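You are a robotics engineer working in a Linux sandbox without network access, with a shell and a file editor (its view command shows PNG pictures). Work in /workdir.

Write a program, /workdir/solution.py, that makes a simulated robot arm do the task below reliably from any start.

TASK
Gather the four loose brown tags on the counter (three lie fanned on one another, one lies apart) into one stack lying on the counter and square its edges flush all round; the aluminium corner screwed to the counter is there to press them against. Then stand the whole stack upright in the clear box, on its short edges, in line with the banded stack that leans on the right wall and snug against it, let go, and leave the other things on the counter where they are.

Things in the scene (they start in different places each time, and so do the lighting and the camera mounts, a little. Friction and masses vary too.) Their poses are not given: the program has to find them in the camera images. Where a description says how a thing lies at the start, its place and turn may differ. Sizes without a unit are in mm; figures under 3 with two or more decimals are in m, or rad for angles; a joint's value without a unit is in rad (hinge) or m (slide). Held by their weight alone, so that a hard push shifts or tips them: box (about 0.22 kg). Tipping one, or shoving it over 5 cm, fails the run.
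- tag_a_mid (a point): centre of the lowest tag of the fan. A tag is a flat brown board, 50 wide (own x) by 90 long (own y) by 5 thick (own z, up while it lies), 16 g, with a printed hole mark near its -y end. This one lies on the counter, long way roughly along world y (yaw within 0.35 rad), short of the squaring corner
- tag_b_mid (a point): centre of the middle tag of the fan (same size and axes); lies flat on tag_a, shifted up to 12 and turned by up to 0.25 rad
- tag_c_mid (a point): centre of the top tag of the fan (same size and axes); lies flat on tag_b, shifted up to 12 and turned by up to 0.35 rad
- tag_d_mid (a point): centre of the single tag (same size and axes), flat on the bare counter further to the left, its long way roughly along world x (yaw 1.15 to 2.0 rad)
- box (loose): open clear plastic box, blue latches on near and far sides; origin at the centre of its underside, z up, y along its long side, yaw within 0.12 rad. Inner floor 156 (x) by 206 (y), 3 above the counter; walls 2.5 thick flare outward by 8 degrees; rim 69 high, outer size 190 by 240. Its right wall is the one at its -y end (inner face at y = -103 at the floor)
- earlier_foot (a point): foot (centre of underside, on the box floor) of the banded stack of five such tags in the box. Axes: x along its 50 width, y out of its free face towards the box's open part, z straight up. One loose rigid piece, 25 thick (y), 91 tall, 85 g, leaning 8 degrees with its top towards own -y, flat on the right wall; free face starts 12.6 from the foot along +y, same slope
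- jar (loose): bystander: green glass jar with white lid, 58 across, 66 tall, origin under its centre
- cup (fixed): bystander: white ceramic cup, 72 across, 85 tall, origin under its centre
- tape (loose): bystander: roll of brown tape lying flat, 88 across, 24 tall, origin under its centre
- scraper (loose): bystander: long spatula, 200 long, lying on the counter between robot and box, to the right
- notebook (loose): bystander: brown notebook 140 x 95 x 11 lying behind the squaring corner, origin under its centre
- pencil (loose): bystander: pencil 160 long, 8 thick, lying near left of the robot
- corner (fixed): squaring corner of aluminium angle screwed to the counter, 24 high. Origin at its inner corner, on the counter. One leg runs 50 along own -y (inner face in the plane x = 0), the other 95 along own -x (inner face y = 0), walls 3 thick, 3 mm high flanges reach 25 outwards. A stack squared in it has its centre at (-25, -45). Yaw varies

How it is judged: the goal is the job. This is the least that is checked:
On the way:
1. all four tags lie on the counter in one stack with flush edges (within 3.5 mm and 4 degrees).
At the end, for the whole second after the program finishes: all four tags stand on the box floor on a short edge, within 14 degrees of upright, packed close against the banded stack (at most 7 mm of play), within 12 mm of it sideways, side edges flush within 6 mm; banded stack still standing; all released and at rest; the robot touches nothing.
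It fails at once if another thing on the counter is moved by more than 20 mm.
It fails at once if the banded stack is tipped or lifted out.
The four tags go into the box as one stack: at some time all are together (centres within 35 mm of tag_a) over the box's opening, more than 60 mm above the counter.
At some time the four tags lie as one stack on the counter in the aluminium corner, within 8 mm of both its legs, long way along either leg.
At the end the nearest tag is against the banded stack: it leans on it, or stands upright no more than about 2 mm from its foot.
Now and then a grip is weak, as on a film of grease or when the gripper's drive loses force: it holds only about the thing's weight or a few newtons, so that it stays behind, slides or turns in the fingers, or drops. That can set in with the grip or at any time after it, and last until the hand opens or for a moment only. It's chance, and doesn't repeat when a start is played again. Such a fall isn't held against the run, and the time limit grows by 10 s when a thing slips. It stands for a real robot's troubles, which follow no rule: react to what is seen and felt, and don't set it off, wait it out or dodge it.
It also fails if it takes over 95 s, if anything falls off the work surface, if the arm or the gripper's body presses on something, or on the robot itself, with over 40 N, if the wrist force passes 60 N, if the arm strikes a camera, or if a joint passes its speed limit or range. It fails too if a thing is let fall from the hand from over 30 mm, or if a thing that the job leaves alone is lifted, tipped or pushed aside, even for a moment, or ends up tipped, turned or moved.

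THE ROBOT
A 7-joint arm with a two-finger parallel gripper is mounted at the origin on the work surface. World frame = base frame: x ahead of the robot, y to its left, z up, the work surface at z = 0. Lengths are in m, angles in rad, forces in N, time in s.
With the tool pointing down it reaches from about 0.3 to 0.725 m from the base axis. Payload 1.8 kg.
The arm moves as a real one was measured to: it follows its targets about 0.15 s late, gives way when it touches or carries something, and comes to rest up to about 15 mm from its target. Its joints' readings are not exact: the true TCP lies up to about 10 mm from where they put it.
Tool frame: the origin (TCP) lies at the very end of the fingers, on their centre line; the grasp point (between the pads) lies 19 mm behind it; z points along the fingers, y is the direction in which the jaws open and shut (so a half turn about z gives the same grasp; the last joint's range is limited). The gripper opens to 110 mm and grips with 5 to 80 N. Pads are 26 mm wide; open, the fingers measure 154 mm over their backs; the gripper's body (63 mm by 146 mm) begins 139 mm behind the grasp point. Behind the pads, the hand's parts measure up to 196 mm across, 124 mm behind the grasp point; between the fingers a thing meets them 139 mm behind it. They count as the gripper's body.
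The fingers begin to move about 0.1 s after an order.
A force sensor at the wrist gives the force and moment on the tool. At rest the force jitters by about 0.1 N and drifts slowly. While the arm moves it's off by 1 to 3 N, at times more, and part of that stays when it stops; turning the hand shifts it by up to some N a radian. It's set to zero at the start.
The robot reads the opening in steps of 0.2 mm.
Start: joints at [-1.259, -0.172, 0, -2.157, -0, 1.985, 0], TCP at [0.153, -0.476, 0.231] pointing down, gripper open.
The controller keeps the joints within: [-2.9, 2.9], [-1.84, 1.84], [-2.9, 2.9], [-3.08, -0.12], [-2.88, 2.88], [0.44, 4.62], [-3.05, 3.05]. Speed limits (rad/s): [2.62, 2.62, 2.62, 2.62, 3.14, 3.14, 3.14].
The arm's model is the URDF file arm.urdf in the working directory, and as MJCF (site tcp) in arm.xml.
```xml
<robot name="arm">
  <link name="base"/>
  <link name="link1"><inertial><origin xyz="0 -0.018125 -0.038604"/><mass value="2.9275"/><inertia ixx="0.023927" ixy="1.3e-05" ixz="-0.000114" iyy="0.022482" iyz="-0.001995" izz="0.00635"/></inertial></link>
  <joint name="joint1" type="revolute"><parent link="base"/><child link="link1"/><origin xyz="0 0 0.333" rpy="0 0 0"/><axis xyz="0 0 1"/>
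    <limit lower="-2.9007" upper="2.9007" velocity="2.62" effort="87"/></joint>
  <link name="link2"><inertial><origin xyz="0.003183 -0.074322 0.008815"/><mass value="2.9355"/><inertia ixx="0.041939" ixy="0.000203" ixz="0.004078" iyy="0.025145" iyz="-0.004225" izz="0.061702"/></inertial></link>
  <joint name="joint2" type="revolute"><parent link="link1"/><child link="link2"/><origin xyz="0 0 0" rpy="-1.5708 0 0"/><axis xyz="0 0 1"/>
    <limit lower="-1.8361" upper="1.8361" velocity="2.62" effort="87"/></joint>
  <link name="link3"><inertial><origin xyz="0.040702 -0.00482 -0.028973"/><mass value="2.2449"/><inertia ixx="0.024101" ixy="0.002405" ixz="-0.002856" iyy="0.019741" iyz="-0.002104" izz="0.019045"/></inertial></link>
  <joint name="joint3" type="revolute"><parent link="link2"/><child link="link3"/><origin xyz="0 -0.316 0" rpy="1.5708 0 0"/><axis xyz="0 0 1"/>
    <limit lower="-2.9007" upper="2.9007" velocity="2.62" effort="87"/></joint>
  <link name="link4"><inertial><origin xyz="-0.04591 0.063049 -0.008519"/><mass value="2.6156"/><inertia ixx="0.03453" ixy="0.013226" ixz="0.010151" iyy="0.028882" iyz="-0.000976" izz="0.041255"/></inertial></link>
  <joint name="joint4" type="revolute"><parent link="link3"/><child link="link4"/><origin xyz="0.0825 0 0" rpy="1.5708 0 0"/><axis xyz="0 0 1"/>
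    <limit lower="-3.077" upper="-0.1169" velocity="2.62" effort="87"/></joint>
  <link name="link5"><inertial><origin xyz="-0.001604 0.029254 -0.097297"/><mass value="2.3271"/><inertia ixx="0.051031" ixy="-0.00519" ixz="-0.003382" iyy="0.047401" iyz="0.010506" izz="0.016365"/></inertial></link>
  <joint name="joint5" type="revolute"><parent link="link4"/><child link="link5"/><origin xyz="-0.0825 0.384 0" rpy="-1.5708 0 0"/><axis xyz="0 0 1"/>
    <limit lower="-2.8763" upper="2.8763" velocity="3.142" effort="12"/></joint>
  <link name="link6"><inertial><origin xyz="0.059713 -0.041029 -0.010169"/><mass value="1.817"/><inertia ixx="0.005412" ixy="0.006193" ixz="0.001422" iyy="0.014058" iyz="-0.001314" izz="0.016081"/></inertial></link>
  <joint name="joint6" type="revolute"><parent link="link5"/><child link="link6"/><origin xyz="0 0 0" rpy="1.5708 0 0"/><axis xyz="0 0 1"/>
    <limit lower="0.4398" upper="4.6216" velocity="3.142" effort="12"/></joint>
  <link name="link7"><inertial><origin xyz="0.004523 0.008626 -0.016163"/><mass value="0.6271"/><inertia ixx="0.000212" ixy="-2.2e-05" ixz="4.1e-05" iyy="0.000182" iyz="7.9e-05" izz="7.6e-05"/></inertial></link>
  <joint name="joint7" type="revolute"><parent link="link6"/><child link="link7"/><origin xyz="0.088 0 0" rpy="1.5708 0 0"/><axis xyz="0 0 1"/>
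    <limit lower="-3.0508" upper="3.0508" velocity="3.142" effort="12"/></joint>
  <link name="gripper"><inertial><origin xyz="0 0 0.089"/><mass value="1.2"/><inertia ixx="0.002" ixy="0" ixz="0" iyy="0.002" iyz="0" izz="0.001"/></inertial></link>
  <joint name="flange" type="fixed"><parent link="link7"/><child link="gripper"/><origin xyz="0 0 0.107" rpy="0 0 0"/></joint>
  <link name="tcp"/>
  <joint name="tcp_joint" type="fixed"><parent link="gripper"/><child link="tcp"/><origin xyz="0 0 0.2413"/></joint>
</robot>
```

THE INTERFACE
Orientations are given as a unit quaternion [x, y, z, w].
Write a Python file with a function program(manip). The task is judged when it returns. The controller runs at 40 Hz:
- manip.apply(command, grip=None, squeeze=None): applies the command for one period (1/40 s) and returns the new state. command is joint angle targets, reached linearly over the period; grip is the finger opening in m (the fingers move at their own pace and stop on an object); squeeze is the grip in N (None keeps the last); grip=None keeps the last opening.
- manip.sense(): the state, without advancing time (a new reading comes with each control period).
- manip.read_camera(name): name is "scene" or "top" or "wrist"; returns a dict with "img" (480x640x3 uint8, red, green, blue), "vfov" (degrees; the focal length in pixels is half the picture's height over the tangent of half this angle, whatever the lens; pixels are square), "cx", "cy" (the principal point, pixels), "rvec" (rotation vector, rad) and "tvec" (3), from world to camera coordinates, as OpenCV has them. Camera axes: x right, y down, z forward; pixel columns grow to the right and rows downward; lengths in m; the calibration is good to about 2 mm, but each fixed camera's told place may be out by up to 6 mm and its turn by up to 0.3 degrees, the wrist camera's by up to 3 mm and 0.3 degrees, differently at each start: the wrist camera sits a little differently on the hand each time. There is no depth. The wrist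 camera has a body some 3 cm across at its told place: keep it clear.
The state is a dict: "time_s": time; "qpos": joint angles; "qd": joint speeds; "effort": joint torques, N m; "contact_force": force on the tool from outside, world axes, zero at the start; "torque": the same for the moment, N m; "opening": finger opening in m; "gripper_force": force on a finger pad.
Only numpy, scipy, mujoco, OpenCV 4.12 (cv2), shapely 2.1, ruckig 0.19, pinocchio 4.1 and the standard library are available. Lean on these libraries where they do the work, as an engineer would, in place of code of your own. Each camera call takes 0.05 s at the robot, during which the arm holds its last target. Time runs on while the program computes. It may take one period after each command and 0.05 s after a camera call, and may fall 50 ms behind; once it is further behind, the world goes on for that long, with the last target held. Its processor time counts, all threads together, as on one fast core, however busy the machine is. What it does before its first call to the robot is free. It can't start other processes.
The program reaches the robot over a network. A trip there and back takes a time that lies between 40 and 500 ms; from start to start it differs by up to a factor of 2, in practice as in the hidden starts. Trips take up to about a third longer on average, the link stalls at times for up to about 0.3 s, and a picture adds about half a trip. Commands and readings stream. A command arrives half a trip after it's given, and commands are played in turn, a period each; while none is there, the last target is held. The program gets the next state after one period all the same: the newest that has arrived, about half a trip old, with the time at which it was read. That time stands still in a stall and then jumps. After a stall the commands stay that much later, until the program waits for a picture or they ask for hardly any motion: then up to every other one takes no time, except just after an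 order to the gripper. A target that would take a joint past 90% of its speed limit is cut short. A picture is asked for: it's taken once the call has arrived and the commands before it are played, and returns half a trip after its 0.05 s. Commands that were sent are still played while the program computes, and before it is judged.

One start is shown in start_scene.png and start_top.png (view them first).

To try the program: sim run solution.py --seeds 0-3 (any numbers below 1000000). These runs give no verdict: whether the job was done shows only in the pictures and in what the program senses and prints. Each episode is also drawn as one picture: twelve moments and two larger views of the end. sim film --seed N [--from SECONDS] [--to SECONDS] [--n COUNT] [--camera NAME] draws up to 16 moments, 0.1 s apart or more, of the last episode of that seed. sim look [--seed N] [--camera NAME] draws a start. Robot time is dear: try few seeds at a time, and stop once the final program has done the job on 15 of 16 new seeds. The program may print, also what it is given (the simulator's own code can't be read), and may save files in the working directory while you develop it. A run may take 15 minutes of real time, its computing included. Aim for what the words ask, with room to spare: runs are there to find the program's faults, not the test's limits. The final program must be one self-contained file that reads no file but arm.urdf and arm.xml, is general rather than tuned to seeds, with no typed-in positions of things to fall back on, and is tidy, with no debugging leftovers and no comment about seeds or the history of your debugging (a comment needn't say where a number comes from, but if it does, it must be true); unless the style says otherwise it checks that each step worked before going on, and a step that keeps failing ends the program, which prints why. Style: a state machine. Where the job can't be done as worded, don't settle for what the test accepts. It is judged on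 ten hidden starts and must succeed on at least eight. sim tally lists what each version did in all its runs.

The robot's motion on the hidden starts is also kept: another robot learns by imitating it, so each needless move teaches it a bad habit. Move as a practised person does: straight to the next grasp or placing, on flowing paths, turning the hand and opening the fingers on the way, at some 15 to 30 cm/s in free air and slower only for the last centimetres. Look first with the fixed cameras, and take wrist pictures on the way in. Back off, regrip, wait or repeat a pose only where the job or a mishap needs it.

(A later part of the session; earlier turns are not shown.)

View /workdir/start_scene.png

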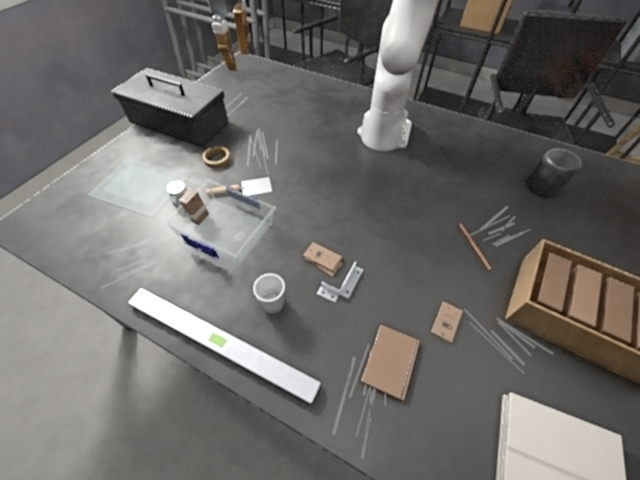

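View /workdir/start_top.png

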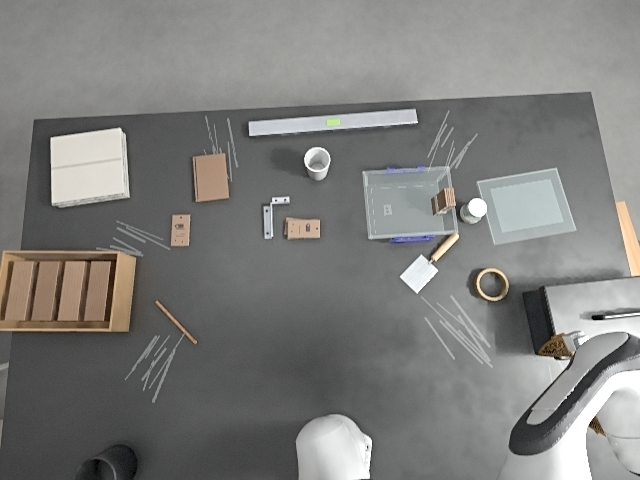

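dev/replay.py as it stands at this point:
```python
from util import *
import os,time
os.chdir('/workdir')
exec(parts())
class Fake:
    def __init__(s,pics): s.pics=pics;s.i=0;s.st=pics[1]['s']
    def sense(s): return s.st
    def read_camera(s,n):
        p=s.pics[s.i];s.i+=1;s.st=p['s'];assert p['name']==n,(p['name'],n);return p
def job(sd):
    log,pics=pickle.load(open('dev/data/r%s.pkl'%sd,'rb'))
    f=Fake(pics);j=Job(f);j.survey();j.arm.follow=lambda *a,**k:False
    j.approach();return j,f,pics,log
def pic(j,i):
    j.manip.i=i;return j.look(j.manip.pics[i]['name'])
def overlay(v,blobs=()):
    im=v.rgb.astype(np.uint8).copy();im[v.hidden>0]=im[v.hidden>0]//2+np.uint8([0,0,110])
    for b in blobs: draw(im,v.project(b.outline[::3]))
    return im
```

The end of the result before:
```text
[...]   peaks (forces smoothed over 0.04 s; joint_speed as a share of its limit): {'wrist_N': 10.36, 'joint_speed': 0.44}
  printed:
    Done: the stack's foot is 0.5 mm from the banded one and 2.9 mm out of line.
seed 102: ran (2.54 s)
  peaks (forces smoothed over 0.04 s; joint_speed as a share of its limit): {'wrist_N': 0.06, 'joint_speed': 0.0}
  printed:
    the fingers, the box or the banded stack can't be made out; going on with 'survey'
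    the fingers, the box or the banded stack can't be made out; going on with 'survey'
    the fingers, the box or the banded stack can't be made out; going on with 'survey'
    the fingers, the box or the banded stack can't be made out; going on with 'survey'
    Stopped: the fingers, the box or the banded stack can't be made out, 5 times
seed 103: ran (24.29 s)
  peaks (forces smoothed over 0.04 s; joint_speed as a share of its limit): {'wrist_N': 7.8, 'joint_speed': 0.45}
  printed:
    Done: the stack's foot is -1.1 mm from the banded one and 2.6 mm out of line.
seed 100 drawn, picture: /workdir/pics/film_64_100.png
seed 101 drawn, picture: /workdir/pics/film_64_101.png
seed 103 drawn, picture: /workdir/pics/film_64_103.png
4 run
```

```bash
cd /workdir; cat dev/grab.py; head -8 dev/grab.log | cut -c1-200
```

```text
import pickle, os, time, numpy as np
def program(manip):
    s0=manip.sense()
    out={'s':s0}
    ts=[]
    for n in ('top','scene','wrist'):
        out[n]=manip.read_camera(n); ts.append(manip.sense()['time_s'])
    k=len([f for f in os.listdir('dev/data') if f.startswith('start')])
    name='dev/data/start_%s.pkl'%abs(hash(out['top']['tvec'].tobytes() if hasattr(out['top']['tvec'],'tobytes') else tuple(out['top']['tvec'])))
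    pickle.dump(out,open(name,'wb'))
    print(name,ts,s0)
    for n in ('top','scene','wrist'):
        print(n,{k:v for k,v in out[n].items() if k!='img'})
seed 0: ran (1.67 s)
  peaks (forces smoothed over 0.04 s; joint_speed as a share of its limit): {'wrist_N': 0.06, 'joint_speed': 0.0}
  printed:
    dev/data/start_5560409103881481854.pkl [0.1083, 0.225, 0.35] {'time_s': 0.0, 'qpos': array([-1.25900420e+00, -1.69717069e-01, -4.45672323e-05, -2.15614601e+00,
           -3.96318821e-07,  1.98541024e+00,  8.24820164e-06]), 'qd': array([-2.98703786e-03, -1.21599454e-03, -2.66670044e-03, -1.46399380e-04,
            1.23795792e-03,  4.28825100e-03, -5.88216960e-05]), 'effort': array([ 1.97157061e-04, -2.73951063e+01, -1.64172543e-01,  2.52864835e+01,
            7.55019939e-01,  2.64460225e+00, -6.88119621e-02]), 'contact_force': array([0., 0., 0.]), 'torque': array([-0.00360391, -0.00233114, -0.00542085]), 'gripper_force': 0.0, 'opening': 0.11051
    top {'vfov': 59.634813530832204, 'cx': 320.49095483701285, 'cy': 240.09123854411547, 'rvec': array([ 2.07938796, -2.132071  ,  0.23197475]), 'tvec': array([0.01537108, 0.53593723, 1.06609833])}
```

```bash
cd /workdir; cat > dev/grab2.py <<'P'
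import pickle
def program(manip):
    out={'s':manip.sense()}
    for n in ('top','wrist'): out[n]=manip.read_camera(n)
    name='dev/data/start_%s.pkl'%abs(hash(out['top']['tvec'].tobytes()))
    pickle.dump(out,open(name,'wb'));print('SAVED',name)
P
cat > dev/grab2.sh <<'P'
cd /workdir; sim run dev/grab2.py --seeds $1 > dev/grab.log 2>&1
python - <<'Q'
import re,os
for l in open('dev/grab.log'):
    m=re.match(r'seed (\d+):',l)
    if m: seed=m[1]
    m=re.search(r'SAVED (\S+)',l)
    if m: os.rename(m[1],'dev/data/s%s.pkl'%seed)
Q
P
bash dev/grab2.sh 102; bash dev/grab2.sh 20-49; cd dev; cat > t13.py <<'P'
from replay import *
import sys,glob
seeds=sorted(int(f[10:-4]) for f in glob.glob('dev/data/s[0-9]*.pkl'))
bad=[]
for i in seeds:
    d=load(i);st=d['s'];pics=[dict(d['top'],name='top',s=st),dict(d['wrist'],name='wrist',s=st)]
    j=Job(Fake(pics));n=j.survey()
    top=View(d['top']);box=find_box(top);m=mount_error(View(d['wrist']),j.arm.measured(),st['opening'])
    if n.__name__!='approach': bad.append(i);print(i,'BAD',m,box,j.banded);continue
    g=j.free_grips(.012) or j.free_grips(.002)
    print(i,(m*1e3).round(1),box[[0,1,3]].round(3),to_local(box,j.banded[:3])[:2].round(3),j.corner[[0,1,3]].round(3),to_local(j.corner,j.pile[:3])[:2].round(3),round(j.pile[3]-j.corner[3],2),j.tag[[0,1,3]].round(2),GRIPS.index(g[0]) if g else None,j.room_to_take(at(j.corner,-.025,-.045,0)),round(1e3*j.clearance(at(j.corner,-.025,-.069,0),.066)))
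if bad: grid([load(i)[n]['img'] for i in bad for n in('top','wrist')],2,'/tmp/a.png')
P
python t13.py
```

View /tmp/a.png

```text
0 [-1.1 -1.8 -0.5] [ 0.6   -0.218 -0.118] [ 0.006 -0.09 ] [0.579 0.242 0.071] [-0.084 -0.08 ] 0.18 [0.6  0.32 1.5 ] 0 True 10
1 [-4.  -0.9 -2.1] [ 0.532 -0.139  0.107] [-0.005 -0.09 ] [0.505 0.285 0.065] [-0.074 -0.094] -0.1 [0.45 0.47 1.61] 1 True 10
2 [-1.3 -2.1 -0.8] [ 0.661 -0.096 -0.095] [-0.    -0.092] [0.594 0.262 0.016] [-0.078 -0.084] 0.03 [0.42 0.43 1.69] 0 True 10
3 [-1.9 -0.1 -2.2] [ 0.553 -0.184  0.022] [-0.009 -0.09 ] [ 0.591  0.227 -0.031] [-0.066 -0.097] 0.19 [0.5  0.39 1.55] 0 True 10
4 [-1.8  0.3  1.3] [ 0.483 -0.114 -0.106] [ 0.003 -0.091] [0.589 0.219 0.09 ] [-0.074 -0.081] 0.23 [0.53 0.3  1.52] 0 True 10
5 [-1.2  1.8 -0. ] [ 0.582 -0.163 -0.057] [-0.008 -0.09 ] [0.634 0.194 0.038] [-0.076 -0.089] 0.28 [0.42 0.35 1.6 ] 0 True 10
6 [-0.9 -0.4 -2.4] [ 0.602 -0.223 -0.031] [ 0.009 -0.09 ] [ 0.662  0.151 -0.101] [-0.061 -0.1  ] 0.2 [0.57 0.43 1.2 ] 0 False 10
7 [-2.5 -0.4 -1.3] [ 0.596 -0.269 -0.064] [-0.002 -0.091] [ 0.61   0.314 -0.046] [-0.073 -0.086] -0.01 [0.48 0.46 1.54] 1 True 10
8 [-2.7 -1.  -1.5] [ 0.559 -0.165  0.066] [ 0.007 -0.09 ] [ 0.599  0.206 -0.064] [-0.077 -0.093] 0.19 [0.5  0.37 1.48] 0 True 10
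9 [-0.4  0.  -1.4] [ 0.614 -0.231  0.064] [ 0.002 -0.091] [ 0.591  0.238 -0.005] [-0.075 -0.1  ] 0.27 [0.5  0.32 1.77] 0 True 10
10 [-3.7 -1.8  0.9] [ 0.576 -0.196 -0.089] [ 0.001 -0.09 ] [0.677 0.18  0.08 ] [-0.067 -0.091] 0.19 [0.51 0.42 1.15] 0 True 10
11 [-0.8 -2.7 -0.5] [ 0.585 -0.059 -0.112] [-0.006 -0.091] [ 0.472  0.271 -0.033] [-0.067 -0.078] -0.13 [0.53 0.46 1.59] 1 True 10
12 [-2.1  0.5 -2.6] [ 0.652 -0.21  -0.09 ] [-0.001 -0.09 ] [ 0.548  0.16  -0.122] [-0.075 -0.092] 0.03 [0.59 0.38 1.72] 0 True 10
13 [-0.  -0.1 -2.1] [ 0.626 -0.244 -0.047] [-0.008 -0.09 ] [ 0.629  0.229 -0.05 ] [-0.067 -0.097] 0.26 [0.49 0.34 1.16] 0 True 10
14 [-1.2 -1.6 -1.2] [ 0.623 -0.179  0.088] [ 0.001 -0.09 ] [0.59  0.129 0.07 ] [-0.08  -0.089] 0.07 [0.39 0.34 1.59] 0 True 10
15 [-4.6 -0.2 -3. ] [ 0.463 -0.096 -0.107] [ 0.    -0.091] [0.587 0.204 0.08 ] [-0.061 -0.089] -0.23 [0.44 0.43 1.48] 0 True 10
16 [-2.1 -2.  -2.3] [ 0.569 -0.179 -0.038] [-0.    -0.091] [ 0.608  0.201 -0.075] [-0.066 -0.085] 0.2 [0.5  0.37 1.8 ] 0 True 10
17 [-2.2  1.5 -2.8] [ 0.576 -0.175 -0.032] [-0.004 -0.09 ] [ 0.597  0.236 -0.061] [-0.074 -0.097] 0.08 [0.5  0.4  1.49] 0 True 10
18 [-1.4 -2.1 -2.7] [ 0.571 -0.235 -0.102] [ 0.006 -0.09 ] [ 0.6    0.119 -0.045] [-0.071 -0.079] 0.32 [0.39 0.32 1.7 ] 0 False 10
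19 [-3.6 -0.8 -1.1] [ 0.582 -0.153 -0.102] [-0.003 -0.09 ] [0.515 0.3   0.106] [-0.068 -0.093] 0.19 [0.5  0.4  1.57] 0 True 10
20 [-1.7 -0.1 -2. ] [ 0.464 -0.197  0.003] [-0.002 -0.089] [0.623 0.158 0.038] [-0.074 -0.087] -0.2 [0.53 0.29 1.76] 0 True 10
21 [-1.5  0.9 -1.9] [ 0.617 -0.282 -0.102] [ 0.003 -0.091] [ 0.541  0.128 -0.075] [-0.066 -0.083] 0.26 [0.46 0.46 1.72] 1 True 10
22 [-1.3 -1.   0.5] [ 0.445 -0.15   0.039] [ 0.   -0.09] [0.526 0.251 0.021] [-0.074 -0.091] -0.17 [0.44 0.43 2.04] 0 True 10
23 [-1.4 -1.1 -3.5] [ 0.642 -0.202 -0.096] [ 0.003 -0.09 ] [ 0.636  0.135 -0.019] [-0.073 -0.098] 0.02 [0.52 0.35 1.73] 0 True 10
24 [-4.1  2.4  0.6] [ 0.502 -0.103  0.011] [ 0.001 -0.09 ] [0.499 0.348 0.052] [-0.073 -0.085] 0.18 [0.43 0.46 2.31] 0 True 10
25 [-3.6 -1.5 -0.7] [ 0.633 -0.232 -0.028] [-0.009 -0.09 ] [0.704 0.096 0.072] [-0.063 -0.088] -0.12 [0.57 0.4  1.55] 0 False 10
26 [-2.7 -2.6 -1.7] [ 0.624 -0.131  0.045] [ 0.005 -0.09 ] [ 0.533  0.13  -0.006] [-0.074 -0.08 ] -0.07 [0.6  0.35 1.45] 0 True 10
27 [0.1 0.3 0.4] [ 0.57  -0.287 -0.046] [ 0.008 -0.091] [ 0.477  0.33  -0.028] [-0.079 -0.076] -0.04 [0.48 0.43 1.16] 1 True 10
28 [-3.   1.4  0.5] [ 0.534 -0.244 -0.106] [-0.006 -0.091] [ 0.687  0.13  -0.038] [-0.066 -0.091] 0.21 [0.43 0.28 1.81] 0 True 10
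29 [-1.3 -1.7 -1.3] [ 0.547 -0.171 -0.053] [-0.006 -0.09 ] [0.595 0.206 0.072] [-0.071 -0.07 ] 0.0 [0.49 0.39 1.67] 0 True 10
30 [-1.8 -1.7  0.9] [ 0.583 -0.132  0.027] [ 0.003 -0.09 ] [ 0.505  0.295 -0.056] [-0.063 -0.081] -0.04 [0.45 0.36 1.66] 1 True 10
31 [ 0.5  1.5 -1.9] [ 0.6   -0.131 -0.006] [ 0.004 -0.09 ] [0.576 0.33  0.018] [-0.068 -0.083] -0.07 [0.5  0.46 1.81] 1 True 10
the fingers, the box or the banded stack can't be made out; going on with 'survey'
32 BAD [-0.0025  0.     -0.0021] [ 0.4531 -0.2342  0.     -0.0423 -0.    ] None
33 [-2.1  2.4 -0.3] [ 0.606 -0.121 -0.062] [ 0.002 -0.09 ] [ 0.648  0.276 -0.065] [-0.076 -0.091] -0.18 [0.4  0.35 1.08] 0 True 10
34 [-2.7 -1.9 -1.1] [ 0.644 -0.205  0.038] [ 0.001 -0.091] [0.569 0.232 0.1  ] [-0.062 -0.077] 0.14 [0.41 0.45 1.39] 1 True 10
35 [-1.3 -1.8  1.3] [ 0.489 -0.15   0.109] [-0.006 -0.09 ] [0.51  0.181 0.076] [-0.085 -0.084] -0.24 [0.41 0.43 2.14] 0 True 10
36 [-0.7  0.6  0.4] [ 0.475 -0.193 -0.026] [ 0.004 -0.09 ] [ 0.538  0.13  -0.044] [-0.076 -0.084] -0.17 [0.46 0.36 1.5 ] 0 True 10
37 [-2.6 -1.   1.4] [ 0.545 -0.095  0.051] [-0.002 -0.09 ] [0.474 0.294 0.083] [-0.071 -0.096] 0.05 [0.56 0.46 1.69] 1 True 10
38 [-1.3 -1.7 -1.4] [ 0.459 -0.209  0.028] [ 0.007 -0.09 ] [ 0.637  0.12  -0.084] [-0.077 -0.084] -0.06 [0.56 0.41 1.93] 0 True 10
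39 [-0.5  1.1 -0.8] [ 0.495 -0.197 -0.047] [ 0.003 -0.091] [0.564 0.124 0.066] [-0.072 -0.087] -0.06 [0.55 0.3  1.62] 0 True 10
40 [-3.8 -0.7  2.3] [ 0.473 -0.055 -0.107] [ 0.004 -0.091] [ 0.501  0.248 -0.094] [-0.081 -0.091] -0.16 [0.5  0.35 1.13] 0 True 10
41 [-1.7  1.2 -3.5] [ 0.493 -0.07   0.079] [ 0.007 -0.09 ] [0.539 0.307 0.053] [-0.061 -0.086] 0.1 [0.57 0.42 2.11] 0 True 10
42 [-2.8 -0.4 -0.7] [ 0.655 -0.204  0.034] [-0.005 -0.091] [ 0.653  0.192 -0.034] [-0.067 -0.082] 0.09 [0.58 0.35 1.72] 0 True 10
43 [-1.8  2.2 -1.8] [ 0.532 -0.175  0.086] [ 0.002 -0.09 ] [0.5   0.122 0.107] [-0.069 -0.094] 0.04 [0.54 0.35 1.02] 0 True 10
44 [-3.6 -0.6 -3.1] [ 0.599 -0.265  0.111] [-0.005 -0.09 ] [0.543 0.133 0.109] [-0.08  -0.079] 0.14 [0.56 0.45 1.99] 0 True 10
45 [-1.8 -1.8  0.3] [ 0.576 -0.178  0.076] [ 0.001 -0.09 ] [0.608 0.215 0.027] [-0.066 -0.082] 0.26 [0.49 0.39 1.46] 0 True 10
46 [-2.1  2.3 -0.9] [ 0.63  -0.192  0.029] [ 0.007 -0.09 ] [0.553 0.293 0.084] [-0.068 -0.091] 0.12 [0.44 0.42 1.74] 0 True 10
47 [-1.8  0.9  1.2] [ 0.594 -0.145 -0.097] [ 0.009 -0.09 ] [0.501 0.262 0.059] [-0.068 -0.089] 0.13 [0.49 0.45 2.07] 0 True 10
48 [-3.7  2.6  0.1] [ 0.501 -0.201  0.046] [ 0.002 -0.09 ] [ 0.7    0.133 -0.099] [-0.08  -0.088] -0.04 [0.4  0.34 1.75] 0 True 10
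49 [-0.9  0.8 -1. ] [ 0.64  -0.147  0.018] [ 0.003 -0.09 ] [0.623 0.322 0.088] [-0.071 -0.095] 0.24 [0.54 0.46 1.6 ] 1 True 10
the fingers, the box or the banded stack can't be made out; going on with 'survey'
102 BAD [-0.002   0.0013  0.0017] [ 0.4763 -0.2309  0.     -0.0462 -0.    ] None
```

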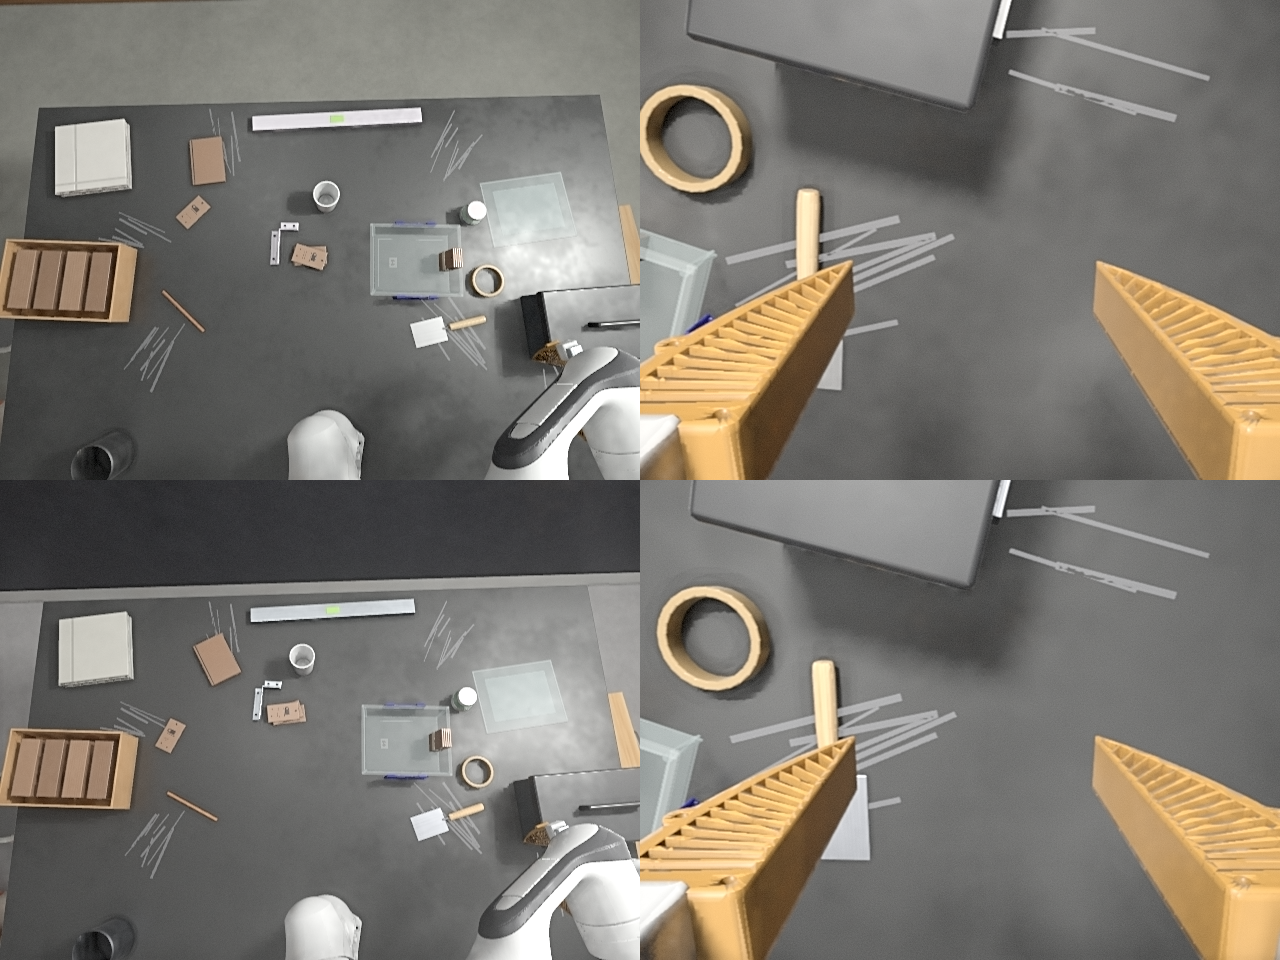

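```bash
cd /workdir/dev; cat > t14.py <<'P'
from replay import *
import glob
seeds=sorted(int(f[10:-4]) for f in glob.glob('dev/data/s[0-9]*.pkl'));ims=[];R=[]
for i in seeds:
    d=load(i);v=View(d['top']);box=find_box(v);foot_y=-BOX_FLOOR_L/2+BANDED_T/2
    face = np.array([[x, -z * np.tan(LEAN), z] for x in np.linspace(-0.024, 0.024, 9) for z in (0.07, 0.08, LEANING_H)])
    sc=[np.minimum(sample(v.tint, v.project(to_world(at(box,x,foot_y,.003), face))[None]), 0.3).mean() for x in np.arange(-.055,.055,.001)]
    R.append((i,round(float(max(sc)),2)))
    bd=find_banded(v,box);k=3
    im=cv2.resize(d['top']['img'],None,fx=k,fy=k,interpolation=cv2.INTER_CUBIC)
    draw(im,v.project(to_world(box,np.vstack([block(np.linspace(-.095,.095,9),(-.12,.12),[.069]),block((-.095,.095),np.linspace(-.12,.12,9),[.069])]))),(255,0,0),k)
    if bd is not None:draw(im,v.project(to_world(bd,Edges.silhouette(leaning_block(5),to_local(bd,v.eye)).points[::3])),(0,255,0),k)
    u=(v.project(box[:3]+[0,0,.05])*k).astype(int);im=im[u[1]-140:u[1]+140,u[0]-160:u[0]+180].copy();cv2.putText(im,str(i),(5,20),0,.7,(255,255,0),2);ims.append(im)
print(R);grid(ims[-30:],6,'/tmp/a.png')
P
python t14.py
```

View /tmp/a.png

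```text
[(0, 0.19), (1, 0.26), (2, 0.25), (3, 0.22), (4, 0.21), (5, 0.26), (6, 0.2), (7, 0.2), (8, 0.2), (9, 0.25), (10, 0.2), (11, 0.25), (12, 0.26), (13, 0.24), (14, 0.27), (15, 0.23), (16, 0.26), (17, 0.16), (18, 0.26), (19, 0.2), (20, 0.16), (21, 0.21), (22, 0.24), (23, 0.2), (24, 0.18), (25, 0.24), (26, 0.24), (27, 0.17), (28, 0.2), (29, 0.21), (30, 0.26), (31, 0.24), (32, 0.11), (33, 0.19), (34, 0.15), (35, 0.23), (36, 0.21), (37, 0.22), (38, 0.24), (39, 0.19), (40, 0.23), (41, 0.21), (42, 0.24), (43, 0.24), (44, 0.22), (45, 0.22), (46, 0.24), (47, 0.21), (48, 0.2), (49, 0.24), (102, 0.13)]
```

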